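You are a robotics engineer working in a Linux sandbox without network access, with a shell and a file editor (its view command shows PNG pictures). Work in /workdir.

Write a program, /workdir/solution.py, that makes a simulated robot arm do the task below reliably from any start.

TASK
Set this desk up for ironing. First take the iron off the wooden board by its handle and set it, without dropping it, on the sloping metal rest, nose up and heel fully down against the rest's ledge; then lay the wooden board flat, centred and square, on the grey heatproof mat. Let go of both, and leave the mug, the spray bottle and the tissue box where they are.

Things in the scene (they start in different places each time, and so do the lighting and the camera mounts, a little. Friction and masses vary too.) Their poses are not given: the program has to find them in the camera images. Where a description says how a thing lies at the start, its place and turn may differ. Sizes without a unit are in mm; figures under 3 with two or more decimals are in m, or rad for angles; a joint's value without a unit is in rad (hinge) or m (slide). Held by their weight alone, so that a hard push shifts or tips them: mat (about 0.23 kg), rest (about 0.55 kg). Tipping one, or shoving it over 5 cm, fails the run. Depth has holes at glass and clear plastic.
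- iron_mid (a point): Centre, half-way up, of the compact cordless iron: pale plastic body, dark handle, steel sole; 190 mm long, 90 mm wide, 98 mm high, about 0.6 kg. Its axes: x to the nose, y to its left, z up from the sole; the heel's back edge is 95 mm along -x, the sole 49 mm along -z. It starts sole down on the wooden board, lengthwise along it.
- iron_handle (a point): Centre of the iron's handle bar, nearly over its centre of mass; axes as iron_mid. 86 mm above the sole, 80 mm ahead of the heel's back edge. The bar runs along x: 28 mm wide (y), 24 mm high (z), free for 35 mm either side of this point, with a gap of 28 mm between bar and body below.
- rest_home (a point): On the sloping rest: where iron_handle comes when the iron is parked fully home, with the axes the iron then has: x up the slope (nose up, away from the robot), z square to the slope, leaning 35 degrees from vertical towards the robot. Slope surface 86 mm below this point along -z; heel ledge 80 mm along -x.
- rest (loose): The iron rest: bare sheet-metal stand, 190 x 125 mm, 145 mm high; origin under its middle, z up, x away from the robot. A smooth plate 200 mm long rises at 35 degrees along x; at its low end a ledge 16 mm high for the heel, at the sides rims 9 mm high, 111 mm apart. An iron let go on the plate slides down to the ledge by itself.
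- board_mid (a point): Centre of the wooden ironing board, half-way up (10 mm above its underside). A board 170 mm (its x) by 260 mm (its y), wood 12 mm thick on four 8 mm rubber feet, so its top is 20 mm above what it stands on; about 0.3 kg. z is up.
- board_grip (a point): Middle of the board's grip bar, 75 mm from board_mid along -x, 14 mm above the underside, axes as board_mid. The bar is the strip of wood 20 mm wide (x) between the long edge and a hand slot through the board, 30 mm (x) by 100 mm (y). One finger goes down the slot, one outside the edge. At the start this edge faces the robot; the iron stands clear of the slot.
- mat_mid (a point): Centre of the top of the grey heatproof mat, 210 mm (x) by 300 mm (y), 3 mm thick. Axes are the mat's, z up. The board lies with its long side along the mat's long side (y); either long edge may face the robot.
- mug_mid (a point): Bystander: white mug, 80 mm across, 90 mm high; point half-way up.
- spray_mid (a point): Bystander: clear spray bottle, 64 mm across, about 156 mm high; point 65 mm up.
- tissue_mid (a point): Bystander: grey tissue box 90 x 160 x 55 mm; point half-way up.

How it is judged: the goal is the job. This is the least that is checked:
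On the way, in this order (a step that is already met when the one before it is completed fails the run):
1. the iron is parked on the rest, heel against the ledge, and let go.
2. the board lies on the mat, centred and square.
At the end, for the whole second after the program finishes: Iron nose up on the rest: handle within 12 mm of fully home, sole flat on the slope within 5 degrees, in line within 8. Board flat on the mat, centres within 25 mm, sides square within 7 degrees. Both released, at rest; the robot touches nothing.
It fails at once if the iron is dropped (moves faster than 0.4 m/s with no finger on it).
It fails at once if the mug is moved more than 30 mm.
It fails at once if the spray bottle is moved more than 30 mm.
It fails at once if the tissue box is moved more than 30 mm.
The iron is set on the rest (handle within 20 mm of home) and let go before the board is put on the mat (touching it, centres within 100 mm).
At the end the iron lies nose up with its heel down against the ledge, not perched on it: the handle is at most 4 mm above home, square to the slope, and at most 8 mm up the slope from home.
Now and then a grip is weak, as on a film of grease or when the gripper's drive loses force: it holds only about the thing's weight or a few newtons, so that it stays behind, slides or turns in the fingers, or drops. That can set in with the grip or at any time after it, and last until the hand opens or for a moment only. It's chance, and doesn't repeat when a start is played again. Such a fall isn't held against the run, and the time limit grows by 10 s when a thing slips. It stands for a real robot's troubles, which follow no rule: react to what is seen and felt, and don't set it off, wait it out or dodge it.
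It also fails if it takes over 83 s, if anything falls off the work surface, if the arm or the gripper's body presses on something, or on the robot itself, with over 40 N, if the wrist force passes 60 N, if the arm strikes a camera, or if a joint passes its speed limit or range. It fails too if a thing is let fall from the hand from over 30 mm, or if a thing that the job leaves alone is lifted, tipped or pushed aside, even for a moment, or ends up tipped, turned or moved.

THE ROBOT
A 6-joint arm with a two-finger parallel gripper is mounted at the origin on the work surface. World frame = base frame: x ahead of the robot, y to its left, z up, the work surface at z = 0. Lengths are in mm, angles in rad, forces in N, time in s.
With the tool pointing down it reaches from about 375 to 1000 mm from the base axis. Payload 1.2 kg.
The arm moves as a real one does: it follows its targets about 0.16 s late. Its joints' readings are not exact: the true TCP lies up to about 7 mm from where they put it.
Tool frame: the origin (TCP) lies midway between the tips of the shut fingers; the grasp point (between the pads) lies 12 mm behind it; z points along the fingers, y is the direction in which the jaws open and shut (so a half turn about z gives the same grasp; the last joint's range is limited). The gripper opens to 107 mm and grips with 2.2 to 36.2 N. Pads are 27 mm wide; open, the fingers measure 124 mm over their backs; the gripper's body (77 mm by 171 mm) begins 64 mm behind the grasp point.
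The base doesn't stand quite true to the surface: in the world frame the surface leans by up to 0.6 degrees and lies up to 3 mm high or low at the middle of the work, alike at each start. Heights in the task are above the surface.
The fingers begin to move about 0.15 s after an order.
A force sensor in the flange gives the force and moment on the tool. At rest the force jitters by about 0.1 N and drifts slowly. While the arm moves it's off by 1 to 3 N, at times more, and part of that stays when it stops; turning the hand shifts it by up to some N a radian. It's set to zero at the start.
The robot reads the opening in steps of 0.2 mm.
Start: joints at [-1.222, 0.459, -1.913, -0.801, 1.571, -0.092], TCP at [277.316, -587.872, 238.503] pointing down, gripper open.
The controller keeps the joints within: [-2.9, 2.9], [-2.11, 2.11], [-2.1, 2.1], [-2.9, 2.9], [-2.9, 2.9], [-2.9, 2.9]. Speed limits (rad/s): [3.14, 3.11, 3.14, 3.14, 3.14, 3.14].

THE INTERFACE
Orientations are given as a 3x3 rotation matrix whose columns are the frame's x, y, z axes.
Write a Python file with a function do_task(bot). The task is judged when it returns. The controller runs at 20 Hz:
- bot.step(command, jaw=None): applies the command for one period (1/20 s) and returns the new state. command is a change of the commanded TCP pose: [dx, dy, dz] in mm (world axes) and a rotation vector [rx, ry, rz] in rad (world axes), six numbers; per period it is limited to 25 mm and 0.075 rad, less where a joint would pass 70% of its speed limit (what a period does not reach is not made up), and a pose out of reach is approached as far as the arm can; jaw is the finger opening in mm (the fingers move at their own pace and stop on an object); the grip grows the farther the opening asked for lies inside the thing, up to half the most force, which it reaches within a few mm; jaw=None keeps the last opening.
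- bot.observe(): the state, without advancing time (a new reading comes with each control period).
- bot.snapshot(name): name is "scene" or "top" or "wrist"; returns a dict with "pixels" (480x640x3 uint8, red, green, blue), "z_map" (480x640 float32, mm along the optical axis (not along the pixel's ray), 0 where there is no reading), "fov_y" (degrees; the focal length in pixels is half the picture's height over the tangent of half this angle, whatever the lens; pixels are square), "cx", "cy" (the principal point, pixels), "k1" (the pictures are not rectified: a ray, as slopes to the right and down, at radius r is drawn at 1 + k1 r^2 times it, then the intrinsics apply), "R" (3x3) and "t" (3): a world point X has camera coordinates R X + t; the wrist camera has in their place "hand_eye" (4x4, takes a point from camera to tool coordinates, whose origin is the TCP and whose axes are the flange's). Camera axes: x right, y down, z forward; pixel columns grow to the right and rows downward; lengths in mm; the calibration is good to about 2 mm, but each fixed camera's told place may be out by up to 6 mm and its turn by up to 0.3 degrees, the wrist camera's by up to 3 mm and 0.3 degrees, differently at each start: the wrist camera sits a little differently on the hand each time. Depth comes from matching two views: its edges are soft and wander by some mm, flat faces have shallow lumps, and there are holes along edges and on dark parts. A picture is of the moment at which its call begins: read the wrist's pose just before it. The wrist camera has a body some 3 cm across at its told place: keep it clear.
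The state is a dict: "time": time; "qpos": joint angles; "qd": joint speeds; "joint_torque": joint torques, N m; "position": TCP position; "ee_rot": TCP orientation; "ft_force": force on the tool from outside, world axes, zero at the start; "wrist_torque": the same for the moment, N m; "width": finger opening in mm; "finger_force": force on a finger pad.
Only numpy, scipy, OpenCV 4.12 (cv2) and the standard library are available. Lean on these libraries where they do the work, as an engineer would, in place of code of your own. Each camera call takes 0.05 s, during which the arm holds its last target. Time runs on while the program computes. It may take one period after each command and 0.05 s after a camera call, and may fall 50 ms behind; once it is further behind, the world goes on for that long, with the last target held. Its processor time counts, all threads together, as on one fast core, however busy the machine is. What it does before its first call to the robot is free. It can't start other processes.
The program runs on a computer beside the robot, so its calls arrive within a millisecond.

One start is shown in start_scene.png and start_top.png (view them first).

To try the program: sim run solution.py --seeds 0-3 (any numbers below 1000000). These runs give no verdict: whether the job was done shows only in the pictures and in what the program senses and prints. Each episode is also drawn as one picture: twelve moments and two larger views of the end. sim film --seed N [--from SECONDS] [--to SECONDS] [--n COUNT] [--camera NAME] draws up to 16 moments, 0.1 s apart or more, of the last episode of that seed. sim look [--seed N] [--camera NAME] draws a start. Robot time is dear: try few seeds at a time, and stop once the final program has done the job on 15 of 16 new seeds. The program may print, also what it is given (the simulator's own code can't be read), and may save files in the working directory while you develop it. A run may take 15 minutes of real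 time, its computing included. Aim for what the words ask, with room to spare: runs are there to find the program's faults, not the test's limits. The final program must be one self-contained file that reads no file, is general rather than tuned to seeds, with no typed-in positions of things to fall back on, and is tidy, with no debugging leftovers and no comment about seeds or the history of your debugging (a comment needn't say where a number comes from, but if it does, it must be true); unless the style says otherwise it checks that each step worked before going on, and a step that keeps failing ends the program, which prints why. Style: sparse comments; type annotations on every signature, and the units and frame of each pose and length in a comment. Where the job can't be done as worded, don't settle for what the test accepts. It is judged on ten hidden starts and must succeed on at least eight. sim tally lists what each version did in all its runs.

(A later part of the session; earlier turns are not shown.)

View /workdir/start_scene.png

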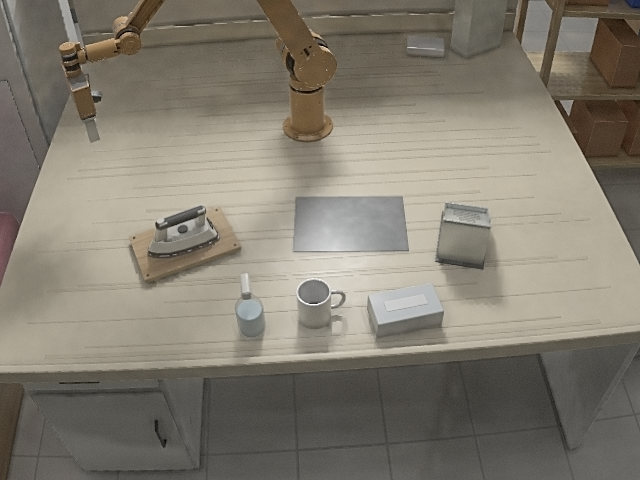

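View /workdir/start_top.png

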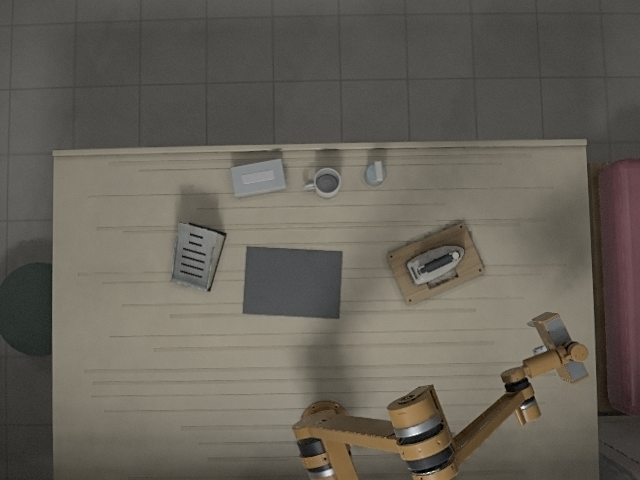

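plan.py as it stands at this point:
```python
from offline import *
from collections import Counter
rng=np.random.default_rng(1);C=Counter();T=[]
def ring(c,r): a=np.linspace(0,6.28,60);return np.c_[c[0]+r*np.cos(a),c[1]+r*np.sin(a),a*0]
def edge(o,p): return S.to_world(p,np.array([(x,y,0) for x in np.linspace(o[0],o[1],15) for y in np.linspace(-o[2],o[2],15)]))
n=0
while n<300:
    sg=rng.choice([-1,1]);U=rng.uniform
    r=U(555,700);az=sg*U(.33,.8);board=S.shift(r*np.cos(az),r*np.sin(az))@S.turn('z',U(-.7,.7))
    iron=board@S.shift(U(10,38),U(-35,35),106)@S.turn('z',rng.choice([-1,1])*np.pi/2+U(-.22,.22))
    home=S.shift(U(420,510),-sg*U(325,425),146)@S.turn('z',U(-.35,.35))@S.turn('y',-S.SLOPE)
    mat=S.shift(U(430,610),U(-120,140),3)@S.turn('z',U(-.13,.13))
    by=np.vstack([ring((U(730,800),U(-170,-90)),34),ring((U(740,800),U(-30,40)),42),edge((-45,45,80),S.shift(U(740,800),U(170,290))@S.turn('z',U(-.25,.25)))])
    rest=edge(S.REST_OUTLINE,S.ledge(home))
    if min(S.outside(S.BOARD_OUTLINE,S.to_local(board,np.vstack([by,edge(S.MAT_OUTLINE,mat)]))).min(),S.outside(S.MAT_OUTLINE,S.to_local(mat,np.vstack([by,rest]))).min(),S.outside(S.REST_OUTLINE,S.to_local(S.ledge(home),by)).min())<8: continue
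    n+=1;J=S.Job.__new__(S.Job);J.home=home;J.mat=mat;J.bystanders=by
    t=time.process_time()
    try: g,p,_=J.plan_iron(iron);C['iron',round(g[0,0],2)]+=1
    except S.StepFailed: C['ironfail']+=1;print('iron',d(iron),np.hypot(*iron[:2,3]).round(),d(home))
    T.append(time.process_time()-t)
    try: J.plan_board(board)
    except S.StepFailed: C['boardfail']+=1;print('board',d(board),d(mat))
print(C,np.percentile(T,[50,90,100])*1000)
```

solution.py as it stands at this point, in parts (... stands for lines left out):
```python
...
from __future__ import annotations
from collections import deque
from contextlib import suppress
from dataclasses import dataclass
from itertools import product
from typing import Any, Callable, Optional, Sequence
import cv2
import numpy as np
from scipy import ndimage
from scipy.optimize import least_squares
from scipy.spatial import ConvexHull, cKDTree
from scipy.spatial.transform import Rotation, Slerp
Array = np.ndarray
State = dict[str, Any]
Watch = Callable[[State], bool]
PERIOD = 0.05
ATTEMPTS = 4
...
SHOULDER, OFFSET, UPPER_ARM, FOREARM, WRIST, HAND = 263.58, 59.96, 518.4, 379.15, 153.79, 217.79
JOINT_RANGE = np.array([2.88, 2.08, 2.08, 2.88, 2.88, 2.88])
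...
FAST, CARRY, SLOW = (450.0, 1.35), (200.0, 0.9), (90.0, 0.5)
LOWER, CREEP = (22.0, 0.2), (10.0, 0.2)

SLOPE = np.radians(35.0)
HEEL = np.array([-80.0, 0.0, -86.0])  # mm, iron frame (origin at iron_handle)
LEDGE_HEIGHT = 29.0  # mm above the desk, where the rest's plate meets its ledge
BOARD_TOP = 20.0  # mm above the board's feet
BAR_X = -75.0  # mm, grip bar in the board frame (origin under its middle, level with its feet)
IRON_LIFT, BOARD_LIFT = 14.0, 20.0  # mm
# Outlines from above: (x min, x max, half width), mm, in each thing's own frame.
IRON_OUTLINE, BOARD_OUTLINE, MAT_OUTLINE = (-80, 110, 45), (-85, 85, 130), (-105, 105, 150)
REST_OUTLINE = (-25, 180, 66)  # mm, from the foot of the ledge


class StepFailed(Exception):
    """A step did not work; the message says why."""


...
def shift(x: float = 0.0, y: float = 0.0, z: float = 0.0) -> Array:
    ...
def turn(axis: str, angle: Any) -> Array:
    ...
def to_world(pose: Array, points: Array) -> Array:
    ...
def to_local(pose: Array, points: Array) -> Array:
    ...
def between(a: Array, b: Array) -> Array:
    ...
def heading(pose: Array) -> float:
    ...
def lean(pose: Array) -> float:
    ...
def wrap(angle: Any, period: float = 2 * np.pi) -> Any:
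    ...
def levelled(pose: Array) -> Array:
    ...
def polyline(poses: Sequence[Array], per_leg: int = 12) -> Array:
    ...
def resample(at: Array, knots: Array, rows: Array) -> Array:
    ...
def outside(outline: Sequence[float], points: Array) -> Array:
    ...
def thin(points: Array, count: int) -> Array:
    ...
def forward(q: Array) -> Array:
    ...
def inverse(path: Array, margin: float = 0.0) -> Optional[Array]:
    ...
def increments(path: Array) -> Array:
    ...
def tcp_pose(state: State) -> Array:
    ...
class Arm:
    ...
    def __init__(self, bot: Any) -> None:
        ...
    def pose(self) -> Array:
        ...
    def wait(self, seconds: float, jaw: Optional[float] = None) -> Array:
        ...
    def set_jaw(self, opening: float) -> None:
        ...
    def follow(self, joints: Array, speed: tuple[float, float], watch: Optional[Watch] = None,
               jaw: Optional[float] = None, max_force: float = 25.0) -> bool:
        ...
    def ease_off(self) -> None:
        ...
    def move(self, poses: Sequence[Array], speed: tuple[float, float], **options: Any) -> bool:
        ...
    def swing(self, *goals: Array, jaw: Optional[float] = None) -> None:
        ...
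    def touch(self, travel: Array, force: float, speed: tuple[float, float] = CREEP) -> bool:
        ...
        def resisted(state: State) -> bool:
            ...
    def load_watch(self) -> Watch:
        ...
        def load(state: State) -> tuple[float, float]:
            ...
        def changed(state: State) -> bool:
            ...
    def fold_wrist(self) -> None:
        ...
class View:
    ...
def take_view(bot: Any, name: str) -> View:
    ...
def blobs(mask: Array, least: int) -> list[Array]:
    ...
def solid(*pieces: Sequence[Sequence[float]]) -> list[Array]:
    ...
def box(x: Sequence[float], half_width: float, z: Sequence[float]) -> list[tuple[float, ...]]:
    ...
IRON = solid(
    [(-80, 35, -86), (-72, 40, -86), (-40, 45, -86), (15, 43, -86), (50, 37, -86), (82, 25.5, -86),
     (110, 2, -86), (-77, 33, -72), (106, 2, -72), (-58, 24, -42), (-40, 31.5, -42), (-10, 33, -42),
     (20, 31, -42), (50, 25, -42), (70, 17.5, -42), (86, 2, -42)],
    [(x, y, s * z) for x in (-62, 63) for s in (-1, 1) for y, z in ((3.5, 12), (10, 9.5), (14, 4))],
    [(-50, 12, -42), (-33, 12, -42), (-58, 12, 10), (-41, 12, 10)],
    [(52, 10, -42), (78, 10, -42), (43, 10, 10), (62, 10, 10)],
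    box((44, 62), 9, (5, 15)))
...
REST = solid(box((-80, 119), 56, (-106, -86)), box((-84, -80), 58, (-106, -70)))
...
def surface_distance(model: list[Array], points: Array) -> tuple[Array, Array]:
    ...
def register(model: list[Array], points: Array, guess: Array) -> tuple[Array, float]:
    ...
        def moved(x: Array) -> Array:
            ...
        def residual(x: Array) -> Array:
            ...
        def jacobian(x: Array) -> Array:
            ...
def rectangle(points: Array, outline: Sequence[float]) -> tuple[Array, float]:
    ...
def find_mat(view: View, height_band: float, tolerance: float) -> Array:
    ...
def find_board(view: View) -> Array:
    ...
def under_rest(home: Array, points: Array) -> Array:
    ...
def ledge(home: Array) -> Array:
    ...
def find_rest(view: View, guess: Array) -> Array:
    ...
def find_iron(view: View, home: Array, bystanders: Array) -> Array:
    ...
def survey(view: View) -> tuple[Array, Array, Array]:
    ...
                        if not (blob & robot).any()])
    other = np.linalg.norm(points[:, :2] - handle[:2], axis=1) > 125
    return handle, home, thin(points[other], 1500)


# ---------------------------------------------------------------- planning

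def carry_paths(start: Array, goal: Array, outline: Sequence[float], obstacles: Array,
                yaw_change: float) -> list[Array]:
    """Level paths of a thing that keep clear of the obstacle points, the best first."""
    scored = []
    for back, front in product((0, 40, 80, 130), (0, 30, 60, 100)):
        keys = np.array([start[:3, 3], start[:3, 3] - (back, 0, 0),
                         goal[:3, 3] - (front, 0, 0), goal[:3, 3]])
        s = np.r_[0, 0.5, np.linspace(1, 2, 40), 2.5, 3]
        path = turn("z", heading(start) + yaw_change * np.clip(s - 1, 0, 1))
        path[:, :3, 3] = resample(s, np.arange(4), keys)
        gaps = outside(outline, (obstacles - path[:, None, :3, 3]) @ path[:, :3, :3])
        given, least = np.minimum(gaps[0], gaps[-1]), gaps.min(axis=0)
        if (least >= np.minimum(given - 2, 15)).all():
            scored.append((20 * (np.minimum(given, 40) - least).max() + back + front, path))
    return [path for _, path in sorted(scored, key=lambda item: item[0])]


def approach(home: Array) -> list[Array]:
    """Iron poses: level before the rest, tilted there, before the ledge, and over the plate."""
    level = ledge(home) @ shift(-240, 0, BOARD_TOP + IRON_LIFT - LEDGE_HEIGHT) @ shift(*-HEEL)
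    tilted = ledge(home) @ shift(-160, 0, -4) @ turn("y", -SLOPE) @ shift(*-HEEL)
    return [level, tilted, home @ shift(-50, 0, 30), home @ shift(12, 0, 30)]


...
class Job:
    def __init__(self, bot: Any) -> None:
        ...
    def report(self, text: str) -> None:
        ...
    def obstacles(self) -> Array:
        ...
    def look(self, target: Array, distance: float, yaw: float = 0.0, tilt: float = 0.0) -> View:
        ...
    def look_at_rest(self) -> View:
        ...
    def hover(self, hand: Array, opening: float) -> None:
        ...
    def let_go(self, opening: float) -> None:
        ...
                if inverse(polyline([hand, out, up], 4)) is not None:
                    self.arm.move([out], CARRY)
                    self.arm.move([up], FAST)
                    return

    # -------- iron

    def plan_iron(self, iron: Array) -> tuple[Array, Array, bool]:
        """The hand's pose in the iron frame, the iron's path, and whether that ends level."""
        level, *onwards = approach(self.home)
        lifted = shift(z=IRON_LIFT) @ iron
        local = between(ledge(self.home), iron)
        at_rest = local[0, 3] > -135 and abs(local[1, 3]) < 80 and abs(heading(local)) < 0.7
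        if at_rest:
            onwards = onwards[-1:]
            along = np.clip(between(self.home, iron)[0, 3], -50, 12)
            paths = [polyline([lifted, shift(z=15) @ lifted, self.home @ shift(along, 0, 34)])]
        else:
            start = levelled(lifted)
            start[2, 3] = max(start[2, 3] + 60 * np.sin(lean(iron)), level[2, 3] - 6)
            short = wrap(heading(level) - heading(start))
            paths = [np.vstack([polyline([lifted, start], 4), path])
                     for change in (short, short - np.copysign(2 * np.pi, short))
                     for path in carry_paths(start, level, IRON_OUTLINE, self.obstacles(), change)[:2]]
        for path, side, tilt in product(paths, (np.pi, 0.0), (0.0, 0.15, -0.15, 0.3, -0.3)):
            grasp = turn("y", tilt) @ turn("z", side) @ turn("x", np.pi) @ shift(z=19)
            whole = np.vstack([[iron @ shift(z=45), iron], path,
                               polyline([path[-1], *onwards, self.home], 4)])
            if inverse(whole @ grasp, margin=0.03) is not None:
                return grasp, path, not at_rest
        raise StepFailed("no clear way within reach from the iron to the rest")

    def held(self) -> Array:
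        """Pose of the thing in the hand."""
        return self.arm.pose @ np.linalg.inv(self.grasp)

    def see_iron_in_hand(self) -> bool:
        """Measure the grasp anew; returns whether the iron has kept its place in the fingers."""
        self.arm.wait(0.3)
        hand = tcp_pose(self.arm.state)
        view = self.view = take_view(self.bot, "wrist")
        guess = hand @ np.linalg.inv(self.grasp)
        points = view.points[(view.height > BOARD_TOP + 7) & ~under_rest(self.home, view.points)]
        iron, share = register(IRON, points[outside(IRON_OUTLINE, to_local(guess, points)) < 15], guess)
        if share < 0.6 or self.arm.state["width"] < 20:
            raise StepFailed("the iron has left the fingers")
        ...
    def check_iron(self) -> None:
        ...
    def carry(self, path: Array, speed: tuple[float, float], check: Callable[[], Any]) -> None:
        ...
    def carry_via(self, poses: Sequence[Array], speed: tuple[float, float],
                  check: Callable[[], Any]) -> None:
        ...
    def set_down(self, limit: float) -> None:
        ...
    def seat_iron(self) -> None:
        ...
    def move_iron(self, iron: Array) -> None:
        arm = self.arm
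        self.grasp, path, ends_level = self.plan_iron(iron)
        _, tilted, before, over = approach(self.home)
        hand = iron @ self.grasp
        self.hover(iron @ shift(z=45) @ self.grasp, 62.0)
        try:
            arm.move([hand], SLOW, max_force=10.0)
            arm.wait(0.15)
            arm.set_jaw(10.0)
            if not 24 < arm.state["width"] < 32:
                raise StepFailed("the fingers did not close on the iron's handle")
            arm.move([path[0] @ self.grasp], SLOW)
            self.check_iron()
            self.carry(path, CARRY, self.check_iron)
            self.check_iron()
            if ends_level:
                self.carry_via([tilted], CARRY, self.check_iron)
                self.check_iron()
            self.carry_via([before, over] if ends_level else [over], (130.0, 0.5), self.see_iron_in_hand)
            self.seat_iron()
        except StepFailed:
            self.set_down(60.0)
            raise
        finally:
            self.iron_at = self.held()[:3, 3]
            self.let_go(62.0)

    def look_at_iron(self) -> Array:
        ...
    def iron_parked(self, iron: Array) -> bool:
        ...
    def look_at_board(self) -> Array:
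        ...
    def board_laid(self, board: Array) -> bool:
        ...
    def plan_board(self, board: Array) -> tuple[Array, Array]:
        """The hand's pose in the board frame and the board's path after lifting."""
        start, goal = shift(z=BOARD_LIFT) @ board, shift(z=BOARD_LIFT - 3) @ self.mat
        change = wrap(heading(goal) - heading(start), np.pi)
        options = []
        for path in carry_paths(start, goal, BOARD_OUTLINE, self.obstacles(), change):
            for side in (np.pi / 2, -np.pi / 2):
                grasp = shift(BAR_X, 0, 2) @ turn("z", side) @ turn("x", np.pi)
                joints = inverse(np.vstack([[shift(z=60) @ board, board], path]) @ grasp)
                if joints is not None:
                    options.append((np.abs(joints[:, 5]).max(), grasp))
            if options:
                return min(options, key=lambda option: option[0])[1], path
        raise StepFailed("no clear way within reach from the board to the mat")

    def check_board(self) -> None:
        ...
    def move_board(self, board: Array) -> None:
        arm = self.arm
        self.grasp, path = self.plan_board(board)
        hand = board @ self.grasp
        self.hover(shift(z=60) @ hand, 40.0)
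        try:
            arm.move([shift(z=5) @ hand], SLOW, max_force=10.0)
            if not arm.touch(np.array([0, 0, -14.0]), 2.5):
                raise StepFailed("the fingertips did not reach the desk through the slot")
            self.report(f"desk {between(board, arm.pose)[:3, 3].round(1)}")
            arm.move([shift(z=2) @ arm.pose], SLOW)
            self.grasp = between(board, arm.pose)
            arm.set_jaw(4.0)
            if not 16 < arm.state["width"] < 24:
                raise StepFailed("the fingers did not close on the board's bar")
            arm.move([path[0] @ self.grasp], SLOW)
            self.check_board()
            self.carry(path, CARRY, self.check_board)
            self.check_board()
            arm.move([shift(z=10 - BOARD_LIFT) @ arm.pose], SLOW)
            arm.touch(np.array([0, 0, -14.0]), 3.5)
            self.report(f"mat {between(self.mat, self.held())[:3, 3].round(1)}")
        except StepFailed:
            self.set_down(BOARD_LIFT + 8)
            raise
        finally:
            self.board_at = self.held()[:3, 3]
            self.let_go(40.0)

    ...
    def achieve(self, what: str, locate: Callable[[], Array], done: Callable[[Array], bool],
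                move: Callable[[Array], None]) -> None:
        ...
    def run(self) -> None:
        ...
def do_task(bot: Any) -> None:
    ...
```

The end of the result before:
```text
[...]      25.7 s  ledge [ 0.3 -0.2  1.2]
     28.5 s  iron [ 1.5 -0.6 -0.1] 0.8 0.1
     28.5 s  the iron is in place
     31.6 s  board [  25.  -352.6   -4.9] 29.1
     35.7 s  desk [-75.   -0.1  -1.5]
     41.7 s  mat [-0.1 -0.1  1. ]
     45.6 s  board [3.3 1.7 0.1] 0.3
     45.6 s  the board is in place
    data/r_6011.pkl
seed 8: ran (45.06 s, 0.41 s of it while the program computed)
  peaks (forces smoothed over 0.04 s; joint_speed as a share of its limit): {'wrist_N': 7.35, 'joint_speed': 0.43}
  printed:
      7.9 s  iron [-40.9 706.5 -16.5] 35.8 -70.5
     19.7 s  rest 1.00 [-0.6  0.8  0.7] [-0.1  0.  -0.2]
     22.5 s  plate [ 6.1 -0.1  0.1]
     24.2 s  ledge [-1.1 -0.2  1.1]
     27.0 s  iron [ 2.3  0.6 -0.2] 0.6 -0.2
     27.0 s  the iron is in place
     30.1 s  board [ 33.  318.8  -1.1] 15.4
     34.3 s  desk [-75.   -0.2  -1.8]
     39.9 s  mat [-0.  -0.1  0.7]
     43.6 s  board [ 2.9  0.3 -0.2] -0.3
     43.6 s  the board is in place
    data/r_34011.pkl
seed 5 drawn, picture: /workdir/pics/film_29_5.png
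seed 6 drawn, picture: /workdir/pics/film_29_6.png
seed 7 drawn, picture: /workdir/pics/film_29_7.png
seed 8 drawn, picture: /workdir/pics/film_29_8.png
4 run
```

```bash
cd /workdir; python3 - <<'E'
s=open('plan.py').read()
s=s.replace("print('iron',d(iron),np.hypot(*iron[:2,3]).round(),d(home))","print('iron',d(iron)[[0,1,3]],np.hypot(*iron[:2,3]).round(),d(home)[[0,1,3]],[''.join('.x'[S.inverse((p@S.turn('y',t)@S.turn('z',np.pi)@S.turn('x',np.pi)@S.shift(z=19))[None],.03) is None] for p in [iron@S.shift(z=45),iron,S.shift(z=14)@iron,*S.approach(home),home]) for t in (-.45,-.3,-.15,0,.15,.3,.45)])")
open('plan.py','w').write(s)
E
OMP_NUM_THREADS=1 python3 plan.py
```

```text
iron [ 399.4  372.7 -126.4] 546.0 [ 424.2 -331.8  -16.8] ['xxxxxx.x', 'xxx.xx..', 'xxx.x...', '....x...', '....x...', '........', '........']
iron [537.1 460.5 -54.4] 707.0 [ 475.3 -350.   -16. ] ['xxx.xx..', 'xxx.x...', 'xxx.x...', 'x.x.....', 'x.x.....', 'x.x.....', 'xxx.....']
iron [ 513.4 -424.5  -87.2] 666.0 [423.1 329.6 -10.8] ['........', '........', '........', '........', 'x.x.....', 'xxx.....', 'xxx.....']
iron [422.1 392.   92.4] 576.0 [ 426.  -393.1   17. ] ['........', '........', '........', '........', '........', '........', 'x.......']
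iron [ 586.2 -442.1 -133.2] 734.0 [451.3 382.8   6.1] ['xxx.x...', 'xxx.....', 'xxx.....', 'xxx.....', 'xxx.....', 'xxx.....', 'xxx.....']
iron [584.3 377.8 103.8] 696.0 [ 422.4 -340.1  -18.9] ['...xxx.x', '....xx..', '....x...', 'x...x...', 'xxx.x...', 'xxx.....', 'xxx.....']
iron [ 564.6 -407.6  -94.2] 696.0 [458.4 340.2 -15.9] ['........', '........', '........', 'x.......', 'xxx.....', 'xxx.....', 'xxx.....']
iron [607.9 345.8  87.8] 699.0 [ 422.7 -335.7   -9.8] ['....xx..', '....x...', '....x...', 'x...x...', 'xxx.....', 'xxx.....', 'xxx.....']
iron [ 606.1 -346.4 -123.5] 698.0 [490.5 402.6  -7.6] ['xxx.....', 'x.x.....', 'x.......', 'x.......', 'x.......', 'x.......', 'x.x.....']
iron [ 505.3 -489.9 -106.2] 704.0 [424.9 416.9  14.2] ['....x...', '....x...', '........', 'x.x.....', 'xxx.....', 'xxx.....', 'xxx.....']
iron [ 570.6 -407.2  -74.8] 701.0 [422.7 330.2  -1.7] ['....x...', '........', '........', 'x.......', 'xxx.....', 'xxx.....', 'xxx.....']
iron [515.4 458.  113. ] 689.0 [ 426.8 -416.7   12. ] ['........', '........', '........', '........', 'x.x.....', 'xxx.....', 'xxx.....']
iron [ 501.4 -486.7 -121.4] 699.0 [453.  344.4   0.1] ['........', '........', '........', 'x.......', 'xxx.....', 'xxx.....', 'xxx.....']
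iron [516.4 475.4 -48.4] 702.0 [ 502.8 -421.4    8. ] ['x.x.....', 'x.......', 'x.......', 'x.......', 'x.x.....', 'xxx.....', 'xxx.....']
iron [584.2 427.1  42.9] 724.0 [ 438.1 -366.    -4.4] ['........', '........', '........', 'xxx.....', 'xxx.....', 'xxx.....', 'xxx.....']
iron [654.4 306.3 116.7] 723.0 [ 509.3 -349.4    1.9] ['xxx.....', 'xxx.....', 'xxx.....', 'xxx.....', 'xxx.....', 'xxx.....', 'xxx.....']
iron [ 508.  -473.  -125.6] 694.0 [436.5 345.1  -8.8] ['........', '........', '........', 'x.......', 'x.x.....', 'xxx.....', 'xxx.....']
iron [536.6 452.5  78.8] 702.0 [ 457.6 -360.2    3.5] ['........', '........', '........', 'x.......', 'xxx.....', 'xxx.....', 'xxx.....']
iron [ 587.5 -321.3  -55.8] 670.0 [422.3 335.5   9.5] ['....xx..', '....xx..', '....x...', '....x...', 'xxx.....', 'xxx.....', 'xxx.....']
iron [ 522.8 -493.8  129.1] 719.0 [434.6 379.1 -17. ] ['xxx.....', 'xxx.....', 'xxx.....', 'xxx.....', 'xxx.....', 'xxx.....', 'xxx.....']
iron [ 529.6 -484.8   53.8] 718.0 [471.7 336.5 -12.7] ['xxx.....', 'xxx.....', 'xxx.....', 'xxx.....', 'xxx.....', 'x.x.....', 'x.......']
iron [571.4 416.9 113.6] 707.0 [ 475.  -350.8  -18.6] ['....xx..', '....x...', 'x...x...', 'x.x.....', 'xxx.....', 'xxx.....', 'xxx.....']
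iron [ 413.9  378.7 -131.5] 561.0 [ 421.5 -390.3  -14.8] ['xxx.x...', 'xxx.x...', 'xxx.....', 'xxx.....', 'xxx.....', 'xxx.....', 'xxx.....']
iron [542.2 428.5 113.1] 691.0 [ 432.1 -345.4  -15.9] ['...xxx..', '....x...', '....x...', '....x...', 'x.x.....', 'xxx.....', 'xxx.....']
iron [ 591.1 -375.8  -95.2] 700.0 [420.8 388.6  10.9] ['....x...', '....x...', '........', 'x.......', 'xxx.....', 'xxx.....', 'xxx.....']
iron [564.7 448.  110.7] 721.0 [ 504.8 -388.5  -10.8] ['........', 'x.......', 'x.x.....', 'xxx.....', 'xxx.....', 'xxx.....', 'xxx.....']
iron [491.7 453.9  72.6] 669.0 [ 430.2 -399.2   15.6] ['........', '........', '........', '........', 'xxx.....', 'xxx.....', 'xxx.....']
iron [ 414.7 -389.8  126.1] 569.0 [453.  366.1  17.2] ['xxx.xx..', 'xxx.x...', 'xxx.x...', 'xxx.....', 'xxx.....', 'xxx.....', 'xxx.....']
iron [ 477.6 -435.9  -79.2] 647.0 [458.8 332.8 -11.8] ['........', '........', '........', '........', 'x.......', 'xxx.....', 'xxx.....']
iron [522.3 459.6  51.5] 696.0 [ 435.7 -333.9  -15.9] ['...xxx..', '....xx..', '....x...', 'x...x...', 'xxx.....', 'xxx.....', 'xxx.....']
iron [ 494.1 -497.7  -83.5] 701.0 [460.4 375.    7.1] ['....x...', '........', '........', 'x.......', 'xxx.....', 'xxx.....', 'xxx.....']
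iron [526.4 481.4 -62.1] 713.0 [ 451.4 -386.2   16.7] ['xxx.....', 'xxx.....', 'xxx.....', 'xxx.....', 'x.......', 'x.......', '........']
iron [462.3 443.4  68.8] 641.0 [ 446.8 -397.2    6.5] ['........', '........', '........', '........', 'x.......', 'xxx.....', 'xxx.....']
iron [530.3 492.8 -52.1] 724.0 [ 446.6 -335.7  -17.7] ['xxxxxx..', 'xxx.xx..', 'xxx.x...', 'xxx.x...', 'xxx.....', 'xxx.....', 'xxx.....']
iron [ 570.4 -372.7  -57.7] 681.0 [470.7 331.5  18. ] ['...xxx..', '....x...', '....x...', '....x...', 'xxx.....', 'xxx.....', 'xxx.....']
iron [ 674.3 -301.  -105.8] 738.0 [500.1 372.6   8.7] ['xxx.x...', 'xxx.....', 'xxx.....', 'xxx.....', 'xxx.....', 'xxx.....', 'xxx.....']
iron [545.1 484.4 135.4] 729.0 [ 499.6 -360.1   10.4] ['xxx.....', 'xxx.....', 'xxx.....', 'xxx.....', 'xxx.....', 'xxx.....', 'xxx.....']
iron [545.5 474.8 -42.9] 723.0 [ 445.9 -367.3    7.6] ['xxx.....', 'xxx.....', 'xxx.....', 'xxx.....', 'xxx.....', 'xxx.....', 'xxx.....']
iron [565.4 409.4  49.6] 698.0 [ 448.7 -391.1   -7.3] ['........', '........', '........', 'x.......', 'xxx.....', 'xxx.....', 'xxx.....']
Counter({('iron', np.float64(-1.0)): 178, ('iron', np.float64(-0.99)): 66, 'ironfail': 39, ('iron', np.float64(-0.96)): 13, ('iron', np.float64(0.99)): 2, ('iron', np.float64(1.0)): 1, ('iron', np.float64(0.96)): 1}) [28.7 51.7 96.7]
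```

```bash
cd /workdir; python3 - <<'E'
s=open('solution.py').read()
def rep(a,b,new):
    global s
    i=s.index(a);j=s.index(b,i);s=s[:i]+new+s[j:]
def sub(a,b):
    global s
    assert a in s,a
    s=s.replace(a,b)
rep('''    """Level paths of a thing''',"        gaps = outside",'''    """Level paths of a thing, arcs about the base clear of the obstacle points, the best first."""
    first, last = (np.array([np.hypot(x, y), np.arctan2(y, x), z])
                   for x, y, z in (start[:3, 3], goal[:3, 3]))
    s = np.r_[0, 0.5, np.linspace(1, 2, 40), 2.5, 3]
    scored = []
    for back, front in product((0, 40, 80, 130, 190), (0, 25, 50, 80)):  # mm towards the base
        keys = np.array([first, first - (back, 0, 0), last - (front, 0, 0), last])
        radius, azimuth, z = resample(s, np.arange(4), keys).T
        path = turn("z", heading(start) + yaw_change * np.clip(s - 1, 0, 1))
        path[:, :3, 3] = np.c_[radius * np.cos(azimuth), radius * np.sin(azimuth), z]
''')
sub('''shift(-160, 0, -4) @ turn("y", -SLOPE)''','''shift(-175, 0, -4) @ turn("y", -0.6 * SLOPE)''')
sub("level before the rest, tilted there","level before the rest, partly tilted there")
rep("    def plan_iron","    def held",'''    def plan_iron(self, iron: Array) -> tuple[Array, Array, bool]:
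        """The hand's pose in the iron frame, the iron's path from where it is gripped, and
        whether that path ends level before the rest (otherwise it ends above the slope)."""
        level, *onwards = approach(self.home)
        lifted = shift(z=IRON_LIFT) @ iron
        local = between(ledge(self.home), iron)
        at_rest = local[0, 3] > -135 and abs(local[1, 3]) < 80 and abs(heading(local)) < 0.7
        if at_rest:
            onwards = onwards[-1:]
            along = np.clip(between(self.home, iron)[0, 3], -50, 12)
            paths = [polyline([lifted, shift(z=15) @ lifted, self.home @ shift(along, 0, 34)])]
        else:
            start = levelled(lifted)
            start[2, 3] = max(start[2, 3] + 60 * np.sin(lean(iron)), level[2, 3] - 6)
            short = wrap(heading(level) - heading(start))
            paths = [np.vstack([polyline([lifted, start], 4), path])
                     for change in (short, short - np.copysign(2 * np.pi, short))
                     for path in carry_paths(start, level, IRON_OUTLINE, self.obstacles(), change)[:3]]
        # The hand may tilt along the handle, face either way and, at full stretch, lean the iron.
        for side, roll, tilt in product((np.pi, 0.0), (0, 0.05, -0.05, 0.1, -0.1),
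                                        (0, 0.15, -0.15, 0.3, -0.3, 0.45, -0.45)):
            grasp = turn("y", tilt) @ turn("z", side) @ turn("x", np.pi) @ shift(z=GRIP_DEPTH)
            hand = iron @ turn("x", roll) @ grasp
            if inverse(np.array([hand @ shift(z=-HOVER), hand]), 0.02) is None:
                continue
            for path in paths:
                path = np.vstack([[iron], path])
                path = path @ turn("x", roll * np.clip(np.linspace(1.5, -0.5, len(path)), 0, 1))
                whole = np.vstack([path, polyline([path[-1], *onwards, self.home], 4)])
                if inverse(whole @ grasp, 0.04) is not None:
                    return grasp, path, not at_rest
        raise StepFailed("no clear way within reach from the iron to the rest")

''')
sub("hand = iron @ self.grasp\n        self.hover(iron @ shift(z=45) @ self.grasp, 62.0)","hand = path[0] @ self.grasp\n        self.hover(hand @ shift(z=-HOVER), 62.0)")
sub('''            arm.move([path[0] @ self.grasp], SLOW)
            self.check_iron()
            self.carry(path, CARRY''','''            arm.move([path[1] @ self.grasp], SLOW)
            self.check_iron()
            self.carry(path[1:], CARRY''')
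sub("IRON_LIFT, BOARD_LIFT = 14.0, 20.0  # mm\n","IRON_LIFT, BOARD_LIFT = 14.0, 20.0  # mm\nGRIP_DEPTH = 19.0  # mm, fingertips past the middle of the iron's handle\nHOVER = 45.0  # mm, back along the fingers from there\n")
open('solution.py','w').write(s)
s=open('plan.py').read()
s=s.replace("C['iron',round(g[0,0],2)]","C[float(round(g[0,0],2)),float(round(S.lean(p[0]),2))]")
open('plan.py','w').write(s)
E
OMP_NUM_THREADS=1 python3 plan.py
```

```text
iron [484.6 324.7 -79.5] 583.0 [ 477.5 -405.5   18.6] ['........', '........', '........', '........', '........', '........', '........']
iron [ 550.3 -434.4   69.3] 701.0 [438.3 353.4  -7.5] ['xxx.....', 'xxx.....', 'xxx.....', 'x.......', '........', '........', '........']
iron [592.4 400.5 -77.1] 715.0 [ 504.7 -345.1   19.6] ['xxx.....', 'xxx.....', 'xxx.....', 'xxx.....', 'x.......', '........', '........']
iron [ 552.8 -370.1 -121.5] 665.0 [502.6 410.6 -11.2] ['........', '........', '........', '........', '........', '........', '........']
iron [ 559.9 -217.7  -62.6] 601.0 [468.8 374.7 -11.8] ['........', '........', '........', '........', '........', 'x.......', 'xxx.....']
iron [ 458.4 -366.8  -57.7] 587.0 [427.4 390.   -5.3] ['........', '........', '........', '........', '........', 'x.......', 'xxx.....']
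iron [ 517.9  452.4 -109.4] 688.0 [ 432.4 -400.     8.2] ['xxx.....', 'xxx.....', 'xxx.....', '........', '........', '........', '........']
iron [ 471.6 -406.8 -112.1] 623.0 [470.1 401.9  -8.6] ['........', '........', '........', '........', '........', '........', 'x.......']
iron [571.9 426.1  98.2] 713.0 [ 441.1 -396.5   -0.4] ['........', '........', '........', 'xxx.....', 'xxx.....', 'xxx.....', 'xxx.....']
iron [ 513.4 -424.5  -87.2] 666.0 [423.1 329.6 -10.8] ['........', '........', '........', '........', 'x.x.....', 'xxx.....', 'xxx.....']
iron [422.1 392.   92.4] 576.0 [ 426.  -393.1   17. ] ['........', '........', '........', '........', '........', '........', 'x.......']
iron [584.3 377.8 103.8] 696.0 [ 422.4 -340.1  -18.9] ['...xxx.x', '....xx..', '....x...', 'x.......', 'xxx.....', 'xxx.....', 'xxx.....']
iron [ 564.6 -407.6  -94.2] 696.0 [458.4 340.2 -15.9] ['........', '........', '........', 'x.......', 'xxx.....', 'xxx.....', 'xxx.....']
iron [ 548.  -285.6  -98.9] 618.0 [425.5 356.3 -16.5] ['........', '........', '........', '........', '........', '........', 'x.......']
iron [626.5 300.1 -98.2] 695.0 [ 443.6 -326.2   16. ] ['xxx.....', 'xxx.....', 'xxx.....', 'x.......', '........', '........', '........']
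iron [ 484.6 -392.7  124.1] 624.0 [453.4 338.3  14.8] ['xxx.xx..', 'xxx.x...', 'xxx.....', 'xxx.....', 'xxx.....', 'xxx.....', 'xxx.....']
iron [635.3 379.1 -98.4] 740.0 [ 432.3 -399.5    7.1] ['xxx.....', 'xxx.....', 'xxx.....', 'xxx.....', 'x.x.....', '........', '........']
iron [607.9 345.8  87.8] 699.0 [ 422.7 -335.7   -9.8] ['....xx..', '....x...', '........', 'x.......', 'xxx.....', 'xxx.....', 'xxx.....']
iron [ 612.4 -262.   -87.2] 666.0 [481.7 368.  -10.7] ['........', '........', '........', '........', 'x.......', 'xxx.....', 'xxx.....']
iron [618.4 252.2  84.7] 668.0 [ 481.3 -360.    19.3] ['........', '........', '........', '........', 'x.......', 'xxx.....', 'xxx.....']
iron [ 606.1 -346.4 -123.5] 698.0 [490.5 402.6  -7.6] ['xxx.....', 'x.x.....', 'x.......', 'x.......', 'x.......', 'x.......', 'x.x.....']
iron [520.4 479.   67.1] 707.0 [ 494.7 -398.3   18.7] ['........', '........', '........', 'x.x.....', 'xxx.....', 'xxx.....', 'xxx.....']
iron [ 570.6 -407.2  -74.8] 701.0 [422.7 330.2  -1.7] ['........', '........', '........', 'x.......', 'xxx.....', 'xxx.....', 'xxx.....']
iron [ 563.2  443.  -110.4] 717.0 [ 451.1 -352.2    7.8] ['xxx.....', 'xxx.....', 'xxx.....', 'xxx.....', '........', '........', '........']
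iron [ 471.3  417.7 -109.6] 630.0 [ 424.3 -337.2   10.2] ['xxx.....', 'xxx.....', '........', '........', '........', '........', '........']
iron [588.9 348.  -73.7] 684.0 [ 464.3 -423.    16.6] ['xxx.....', 'xxx.....', 'x.......', '........', '........', '........', '........']
iron [515.4 458.  113. ] 689.0 [ 426.8 -416.7   12. ] ['........', '........', '........', '........', 'x.x.....', 'xxx.....', 'xxx.....']
iron [ 557.9 -212.    70.7] 597.0 [444.1 411.3 -14.9] ['........', '........', '........', '........', '........', '........', '........']
iron [547.9 415.8 109.3] 688.0 [ 432.7 -413.8    7. ] ['........', '........', '........', '........', 'x.x.....', 'xxx.....', 'xxx.....']
iron [575.5 368.5 111.3] 683.0 [ 452.2 -349.3   16. ] ['........', '........', '........', '........', 'x.......', 'x.x.....', 'xxx.....']
iron [584.2 427.1  42.9] 724.0 [ 438.1 -366.    -4.4] ['........', '........', '........', 'xxx.....', 'xxx.....', 'xxx.....', 'xxx.....']
iron [ 488.9 -475.1  -44.4] 682.0 [476.3 331.8  -9.6] ['........', '........', '........', '........', 'xxx.....', 'xxx.....', 'xxx.....']
iron [511.4 298.5  88.7] 592.0 [ 458.2 -388.    18.3] ['........', '........', '........', '........', '........', '........', '........']
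iron [ 451.2 -438.    83.3] 629.0 [507.7 373.8 -17.4] ['xxx.....', 'x.x.....', '........', '........', '........', '........', '........']
iron [ 508.  -473.  -125.6] 694.0 [436.5 345.1  -8.8] ['........', '........', '........', 'x.......', 'x.x.....', 'xxx.....', 'xxx.....']
iron [ 476.7 -407.3  -53.7] 627.0 [475.8 412.7 -14.2] ['........', '........', '........', '........', '........', 'xxx.....', 'xxx.....']
iron [549.9 401.5 106.4] 681.0 [ 460.3 -352.1    6.1] ['........', '........', '........', '........', 'x.......', 'xxx.....', 'xxx.....']
iron [ 565.3 -372.  -112.6] 677.0 [438.5 374.2  -9.3] ['........', '........', '........', '........', '........', 'x.x.....', 'xxx.....']
iron [528.5 381.3 128.6] 652.0 [ 461.3 -403.3   14.2] ['........', '........', '........', '........', '........', '........', '........']
iron [536.6 452.5  78.8] 702.0 [ 457.6 -360.2    3.5] ['........', '........', '........', 'x.......', 'xxx.....', 'xxx.....', 'xxx.....']
iron [ 587.5 -321.3  -55.8] 670.0 [422.3 335.5   9.5] ['....xx..', '....xx..', '........', '........', 'xxx.....', 'xxx.....', 'xxx.....']
iron [457.  403.1  54.9] 609.0 [ 447.5 -363.4   11.1] ['........', '........', '........', '........', '........', 'xxx.....', 'xxx.....']
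iron [552.7 408.8 -64.3] 687.0 [ 466.2 -336.1    8.1] ['xxx.....', 'xxx.....', 'x.......', '........', '........', '........', '........']
iron [ 522.8 -493.8  129.1] 719.0 [434.6 379.1 -17. ] ['xxx.....', 'xxx.....', 'xxx.....', 'xxx.....', 'xxx.....', 'xxx.....', 'xxx.....']
iron [557.5 270.9  58.1] 620.0 [ 440.1 -381.5    4.2] ['........', '........', '........', '........', '........', 'xxx.....', 'xxx.....']
iron [ 494.4 -461.3 -113.5] 676.0 [480.9 380.4  -9.1] ['........', '........', '........', '........', 'x.......', 'xxx.....', 'xxx.....']
iron [ 613.9 -334.6 -129.1] 699.0 [442.9 387.9  -8.3] ['xxx.....', 'xxx.....', 'xxx.....', 'x.......', '........', '........', '........']
iron [ 529.6 -484.8   53.8] 718.0 [471.7 336.5 -12.7] ['xxx.....', 'xxx.....', 'xxx.....', 'xxx.....', 'xxx.....', 'x.x.....', 'x.......']
iron [548.5 421.3  92.1] 692.0 [ 469.1 -340.    14.6] ['........', '........', '........', '........', 'xxx.....', 'xxx.....', 'xxx.....']
iron [567.4 372.5 -95.5] 679.0 [ 444.4 -360.1   18.2] ['xxx.....', 'xxx.....', 'xxx.....', '........', '........', '........', '........']
iron [545.4 436.  100.1] 698.0 [ 500.1 -396.8   17.3] ['........', '........', '........', 'x.......', 'xxx.....', 'xxx.....', 'xxx.....']
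iron [ 592.6  342.9 -113. ] 685.0 [ 500.4 -351.4   15.6] ['xxx.....', 'xxx.....', 'xxx.....', '........', '........', '........', '........']
iron [525.7 364.6  98.5] 640.0 [ 469.9 -391.3   11.9] ['........', '........', '........', '........', '........', '........', 'xxx.....']
iron [ 665.5 -304.7  112.9] 732.0 [442.1 376.8  -6.2] ['xxx.....', 'xxx.....', 'xxx.....', 'xxx.....', '........', '........', '........']
iron [ 548.6 -475.2  109.4] 726.0 [460.  347.2 -12.4] ['xxx.....', 'xxx.....', 'xxx.....', 'xxx.....', '........', '........', '........']
iron [ 588.6 -329.8   56.4] 675.0 [455.9 405.8 -12.3] ['........', '........', '........', '........', '........', '........', '........']
iron [479.1 418.   72.6] 636.0 [ 502.1 -366.3   13.3] ['........', '........', '........', '........', '........', 'xxx.....', 'xxx.....']
iron [488.  427.6 -91.8] 649.0 [ 474.5 -325.6   16.5] ['xxx.....', 'xxx.....', '........', '........', '........', '........', '........']
iron [ 589.1 -340.4 -103.5] 680.0 [431.6 391.6  -8.7] ['........', '........', '........', '........', 'x.......', 'xxx.....', 'xxx.....']
iron [498.3 331.2  84. ] 598.0 [ 428.8 -391.9    4.5] ['........', '........', '........', '........', '........', '........', 'xxx.....']
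iron [ 637.3  259.8 -113.7] 688.0 [ 442.  -372.4   15.2] ['xxx.....', 'xxx.....', 'xxx.....', '........', '........', '........', '........']
iron [547.8 438.7  64.3] 702.0 [ 488.6 -392.3   18.7] ['........', '........', '........', 'x.......', 'xxx.....', 'xxx.....', 'xxx.....']
iron [ 591.7 -280.4 -114.2] 655.0 [466.8 356.8 -11.1] ['........', '........', '........', '........', '........', '........', '........']
iron [485.5 380.  120.3] 617.0 [ 457.5 -398.1    9.8] ['........', '........', '........', '........', '........', '........', '........']
iron [ 464.5 -329.4   86.9] 569.0 [423.6 346.1 -16.8] ['........', '........', '........', '........', '........', '........', '........']
iron [ 431.3 -437.6 -122.4] 614.0 [457.7 404.  -11.2] ['........', '........', '........', '........', '........', '........', '........']
iron [491.7 453.9  72.6] 669.0 [ 430.2 -399.2   15.6] ['........', '........', '........', '........', 'xxx.....', 'xxx.....', 'xxx.....']
iron [ 414.7 -389.8  126.1] 569.0 [453.  366.1  17.2] ['xxx.xx..', 'xxx.....', 'xxx.....', 'xxx.....', 'xxx.....', 'xxx.....', 'xxx.....']
iron [ 591.9 -299.7   74.9] 663.0 [420.9 358.3  -4.1] ['xxx.....', 'x.......', '........', '........', '........', '........', '........']
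iron [ 477.6 -435.9  -79.2] 647.0 [458.8 332.8 -11.8] ['........', '........', '........', '........', 'x.......', 'xxx.....', 'xxx.....']
iron [ 467.7 -449.2 -105.8] 649.0 [462.3 331.8 -13.2] ['........', '........', '........', '........', '........', 'xxx.....', 'xxx.....']
iron [433.8 487.8 132.5] 653.0 [ 505.9 -344.2   18.2] ['........', '........', '........', '........', '........', '........', '........']
iron [522.3 459.6  51.5] 696.0 [ 435.7 -333.9  -15.9] ['...xxx..', '....xx..', '........', 'x.......', 'xxx.....', 'xxx.....', 'xxx.....']
iron [ 492.3 -402.1 -101.6] 636.0 [424.  374.   -7.3] ['........', '........', '........', '........', '........', 'x.......', 'xxx.....']
iron [ 596.  -324.6  113. ] 679.0 [474.4 393.3 -15.1] ['xxx.....', 'xxx.....', 'xxx.....', '........', '........', '........', '........']
iron [526.4 481.4 -62.1] 713.0 [ 451.4 -386.2   16.7] ['xxx.....', 'xxx.....', 'xxx.....', 'xxx.....', 'x.......', 'x.......', '........']
iron [ 670.7 -235.5  -73.3] 711.0 [492.7 391.6 -16.8] ['........', '........', '........', 'xxx.....', 'xxx.....', 'xxx.....', 'xxx.....']
iron [462.3 443.4  68.8] 641.0 [ 446.8 -397.2    6.5] ['........', '........', '........', '........', 'x.......', 'xxx.....', 'xxx.....']
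iron [ 451.6 -401.9  -99.6] 605.0 [494.6 372.1 -11.5] ['........', '........', '........', '........', '........', '........', 'xxx.....']
iron [ 560.2 -380.4   46.8] 677.0 [491.  411.2 -16. ] ['........', '........', '........', '........', '........', 'x.......', 'x.x.....']
iron [ 498.6 -358.7  -96.7] 614.0 [477.1 341.  -12.4] ['........', '........', '........', '........', '........', '........', 'xxx.....']
iron [526.5 463.5  81.8] 701.0 [ 497.7 -404.5   12.7] ['........', '........', '........', 'x.......', 'xxx.....', 'xxx.....', 'xxx.....']
iron [ 538.3 -401.6  -54.4] 672.0 [468.9 388.2 -14.4] ['........', '........', '........', '........', 'xxx.....', 'xxx.....', 'xxx.....']
iron [ 521.  -427.2  -70. ] 674.0 [505.  414.9 -12.7] ['........', '........', '........', '........', 'xxx.....', 'xxx.....', 'xxx.....']
iron [ 536.1 -504.7   87.8] 736.0 [478.4 424.1  -9.4] ['xxx.....', 'xxx.....', 'xxx.....', 'xxx.....', 'x.......', '........', '........']
iron [633.2 254.4 -84.3] 682.0 [ 435.3 -389.7   19.5] ['xxx.....', 'xxx.....', 'x.......', '........', '........', '........', '........']
iron [ 628.  -335.6  100.9] 712.0 [462.3 387.4 -15.3] ['xxx.....', 'xxx.....', 'xxx.....', 'xxx.....', '........', '........', '........']
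iron [587.4 405.2  74.3] 714.0 [ 458.4 -395.5   -0.3] ['........', '........', '........', 'xxx.....', 'xxx.....', 'xxx.....', 'xxx.....']
iron [563.6 419.8 104.9] 703.0 [ 495.2 -415.8   11.1] ['........', '........', '........', 'x.......', 'xxx.....', 'xxx.....', 'xxx.....']
iron [ 535.1 -279.3   88.2] 604.0 [469.  421.7 -14.6] ['x.......', '........', '........', '........', '........', '........', '........']
iron [509.  341.4  96.9] 613.0 [ 480.6 -349.    19.1] ['........', '........', '........', '........', '........', '........', 'x.......']
iron [ 570.4 -416.2  -95.1] 706.0 [509.6 421.8  -6.9] ['........', '........', '........', 'x.x.....', 'xxx.....', 'xxx.....', 'xxx.....']
iron [ 525.  -290.6  -71.9] 600.0 [463.9 347.7  -9.8] ['........', '........', '........', '........', '........', 'x.......', 'xxx.....']
iron [495.6 455.2 -94.6] 673.0 [ 425.5 -354.9    7. ] ['xxx.....', 'xxx.....', 'xxx.....', '........', '........', '........', '........']
iron [ 613.4 -327.9 -132.6] 696.0 [438.8 378.4 -16. ] ['xxx.....', 'xxx.....', 'xxx.....', 'x.......', '........', '........', '........']
iron [ 570.4 -372.7  -57.7] 681.0 [470.7 331.5  18. ] ['...xxx..', '....x...', '........', '........', 'xxx.....', 'xxx.....', 'xxx.....']
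iron [545.1 484.4 135.4] 729.0 [ 499.6 -360.1   10.4] ['xxx.....', 'xxx.....', 'xxx.....', 'xxx.....', 'xxx.....', 'xxx.....', 'xxx.....']
iron [545.5 474.8 -42.9] 723.0 [ 445.9 -367.3    7.6] ['xxx.....', 'xxx.....', 'xxx.....', 'xxx.....', 'xxx.....', 'xxx.....', 'xxx.....']
Counter({(-1.0, 0.0): 107, 'ironfail': 98, (1.0, 0.0): 46, (-0.99, 0.0): 25, (0.99, 0.0): 11, (-0.96, 0.0): 4, (-1.0, 0.05): 2, (-1.0, 0.1): 2, (-0.99, 0.1): 2, (1.0, 0.05): 1, (-0.99, 0.05): 1, (0.96, 0.0): 1}) [ 53.5  80.3 162.3]
```

```bash
cd /workdir; python3 - <<'E'
s=open('solution.py').read()
def rep(a,b,new):
    global s
    i=s.index(a);j=s.index(b,i);s=s[:i]+new+s[j:]
rep("    first, last = (np.array","        radius, azimuth, z",'''    def polar(pose: Array) -> Array:
        x, y, z = pose[:3, 3]
        return np.array([np.hypot(x, y), np.arctan2(y, x), z])

    s = np.r_[0, 0.5, np.linspace(1, 2, 40), 2.5, 3]
    scored = []
    for back, front in product((0, 40, 80, 130, 190), (0, 30, 60, 100)):  # mm drawn back at each end
        keys = np.array([polar(start), polar(start) - (back, 0, 0),
                         polar(goal @ shift(x=-front)), polar(goal)])
''')
open('solution.py','w').write(s)
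E
OMP_NUM_THREADS=1 python3 plan.py | tail -30
```

```text
iron [ 496.9  314.5 -117.2] 588.0 [ 456.3 -368.1    8.3] ['xxx.....', '........', '........', '........', '........', '........', '........']
iron [ 572.4 -340.9  -89.9] 666.0 [446.6 381.    5. ] ['........', '........', '........', '........', 'x.......', 'xxx.....', 'xxx.....']
iron [ 530.6 -362.2   72.6] 642.0 [467.7 374.4  -7.5] ['xxx.....', '........', '........', '........', '........', '........', '........']
iron [ 538.3 -401.6  -54.4] 672.0 [468.9 388.2 -14.4] ['........', '........', '........', '........', 'xxx.....', 'xxx.....', 'xxx.....']
iron [ 521.  -427.2  -70. ] 674.0 [505.  414.9 -12.7] ['........', '........', '........', '........', 'xxx.....', 'xxx.....', 'xxx.....']
iron [ 536.1 -504.7   87.8] 736.0 [478.4 424.1  -9.4] ['xxx.....', 'xxx.....', 'xxx.....', 'xxx.....', 'x.......', '........', '........']
iron [633.2 254.4 -84.3] 682.0 [ 435.3 -389.7   19.5] ['xxx.....', 'xxx.....', 'x.......', '........', '........', '........', '........']
iron [ 628.  -335.6  100.9] 712.0 [462.3 387.4 -15.3] ['xxx.....', 'xxx.....', 'xxx.....', 'xxx.....', '........', '........', '........']
iron [ 595.3 -302.    92.2] 667.0 [421.8 400.8  -0.6] ['xxx.....', 'xxx.....', 'x.......', '........', '........', '........', '........']
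iron [587.4 405.2  74.3] 714.0 [ 458.4 -395.5   -0.3] ['........', '........', '........', 'xxx.....', 'xxx.....', 'xxx.....', 'xxx.....']
iron [ 554.2 -297.    73. ] 629.0 [460.  383.2  -6.7] ['........', '........', '........', '........', '........', '........', '........']
iron [590.8 367.4 101.8] 696.0 [ 500.  -413.    -0.8] ['........', '........', '........', 'x.......', 'xxx.....', 'xxx.....', 'xxx.....']
iron [ 552.7 -446.5  102.6] 710.0 [433.6 407.5   3. ] ['xxx.....', 'xxx.....', 'xxx.....', 'xxx.....', '........', '........', '........']
iron [ 535.5 -369.3 -101.7] 651.0 [446.7 419.2  -1.8] ['........', '........', '........', '........', '........', 'x.x.....', 'xxx.....']
iron [482.  418.4  90.6] 638.0 [ 433.9 -380.1   -5.7] ['........', '........', '........', '........', '........', 'xxx.....', 'xxx.....']
iron [563.6 419.8 104.9] 703.0 [ 495.2 -415.8   11.1] ['........', '........', '........', 'x.......', 'xxx.....', 'xxx.....', 'xxx.....']
iron [ 535.1 -279.3   88.2] 604.0 [469.  421.7 -14.6] ['x.......', '........', '........', '........', '........', '........', '........']
iron [509.  341.4  96.9] 613.0 [ 480.6 -349.    19.1] ['........', '........', '........', '........', '........', '........', 'x.......']
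iron [ 570.4 -416.2  -95.1] 706.0 [509.6 421.8  -6.9] ['........', '........', '........', 'x.x.....', 'xxx.....', 'xxx.....', 'xxx.....']
iron [ 525.  -290.6  -71.9] 600.0 [463.9 347.7  -9.8] ['........', '........', '........', '........', '........', 'x.......', 'xxx.....']
iron [495.6 455.2 -94.6] 673.0 [ 425.5 -354.9    7. ] ['xxx.....', 'xxx.....', 'xxx.....', '........', '........', '........', '........']
iron [ 666.7 -234.4   98.5] 707.0 [472.7 350.2   6. ] ['xxx.....', 'xxx.....', 'xxx.....', 'x.x.....', '........', '........', '........']
iron [ 613.4 -327.9 -132.6] 696.0 [438.8 378.4 -16. ] ['xxx.....', 'xxx.....', 'xxx.....', 'x.......', '........', '........', '........']
iron [541.1 432.4 -59.3] 693.0 [ 484.  -403.7    8.6] ['xxx.....', 'x.x.....', 'x.......', 'x.......', '........', '........', '........']
iron [ 570.4 -372.7  -57.7] 681.0 [470.7 331.5  18. ] ['...xxx..', '....x...', '........', '........', 'xxx.....', 'xxx.....', 'xxx.....']
iron [545.1 484.4 135.4] 729.0 [ 499.6 -360.1   10.4] ['xxx.....', 'xxx.....', 'xxx.....', 'xxx.....', 'xxx.....', 'xxx.....', 'xxx.....']
iron [ 602.9  323.9 -126.8] 684.0 [ 462.3 -346.2   -0.4] ['xxx.....', 'xxx.....', 'xxx.....', '........', '........', '........', '........']
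iron [545.5 474.8 -42.9] 723.0 [ 445.9 -367.3    7.6] ['xxx.....', 'xxx.....', 'xxx.....', 'xxx.....', 'xxx.....', 'xxx.....', 'xxx.....']
iron [565.4 409.4  49.6] 698.0 [ 448.7 -391.1   -7.3] ['........', '........', '........', 'x.......', 'xxx.....', 'xxx.....', 'xxx.....']
Counter({'ironfail': 170, (-1.0, 0.0): 73, (1.0, 0.0): 30, (-0.99, 0.0): 12, (0.99, 0.0): 6, (-0.96, 0.0): 4, (-1.0, 0.05): 2, (-0.99, 0.1): 2, (-0.99, 0.05): 1}) [ 73.2 101.8 289.2]
```

```bash
cd /workdir; python3 - <<'E'
s=open('solution.py').read()
def rep(a,b,new):
    global s
    i=s.index(a);j=s.index(b,i);s=s[:i]+new+s[j:]
rep("def carry_paths","        gaps = outside",'''def carry_paths(start: Array, goal: Array, outline: Sequence[float], obstacles: Array,
                yaw_change: float, nearest: float) -> list[Array]:
    """Level paths of a thing that keep clear of the obstacle points and stay `nearest` (mm)
    from the base axis, the best first."""
    a, b = start[:3, 3], goal[:3, 3]
    nearest = min(nearest, np.hypot(*a[:2]), np.hypot(*b[:2]))
    s = np.r_[0, 0.5, np.linspace(1, 2, 40), 2.5, 3]
    scored = []
    for back, front in product((0, 40, 80, 130, 190), (0, 30, 60, 100)):  # mm drawn back at each end
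        places = resample(s, np.arange(4), np.array([a, a - (back, 0, 0), b - (front, 0, 0), b]))
        places[:, :2] *= np.maximum(nearest / np.linalg.norm(places[:, :2], axis=1), 1)[:, None]
        path = turn("z", heading(start) + yaw_change * np.clip(s - 1, 0, 1))
        path[:, :3, 3] = places
''')
s=s.replace("carry_paths(start, level, IRON_OUTLINE, self.obstacles(), change)[:3]","carry_paths(start, level, IRON_OUTLINE, obstacles, change, 355)[:3]").replace("self.obstacles(), change):","self.obstacles(), change, 420):").replace("            short = wrap(","            obstacles = self.obstacles()\n            short = wrap(")
open('solution.py','w').write(s)
E
OMP_NUM_THREADS=1 python3 plan.py | tail -30
```

```text
iron [ 484.6 -392.7  124.1] 624.0 [453.4 338.3  14.8] ['xxx.xx..', 'xxx.x...', 'xxx.....', 'xxx.....', 'xxx.....', 'xxx.....', 'xxx.....']
iron [607.9 345.8  87.8] 699.0 [ 422.7 -335.7   -9.8] ['....xx..', '....x...', '........', 'x.......', 'xxx.....', 'xxx.....', 'xxx.....']
iron [ 570.6 -407.2  -74.8] 701.0 [422.7 330.2  -1.7] ['........', '........', '........', 'x.......', 'xxx.....', 'xxx.....', 'xxx.....']
iron [584.2 427.1  42.9] 724.0 [ 438.1 -366.    -4.4] ['........', '........', '........', 'xxx.....', 'xxx.....', 'xxx.....', 'xxx.....']
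iron [ 587.5 -321.3  -55.8] 670.0 [422.3 335.5   9.5] ['....xx..', '....xx..', '........', '........', 'xxx.....', 'xxx.....', 'xxx.....']
iron [ 414.7 -389.8  126.1] 569.0 [453.  366.1  17.2] ['xxx.xx..', 'xxx.....', 'xxx.....', 'xxx.....', 'xxx.....', 'xxx.....', 'xxx.....']
Counter({(-1.0, 0.0): 209, (-0.99, 0.0): 48, (1.0, 0.0): 12, (-1.0, 0.05): 9, (-0.96, 0.0): 6, (-1.0, 0.1): 6, 'ironfail': 6, (0.99, 0.0): 2, (-0.99, 0.05): 1, (-0.99, 0.1): 1}) [ 50.8  60.3 196.8]
```

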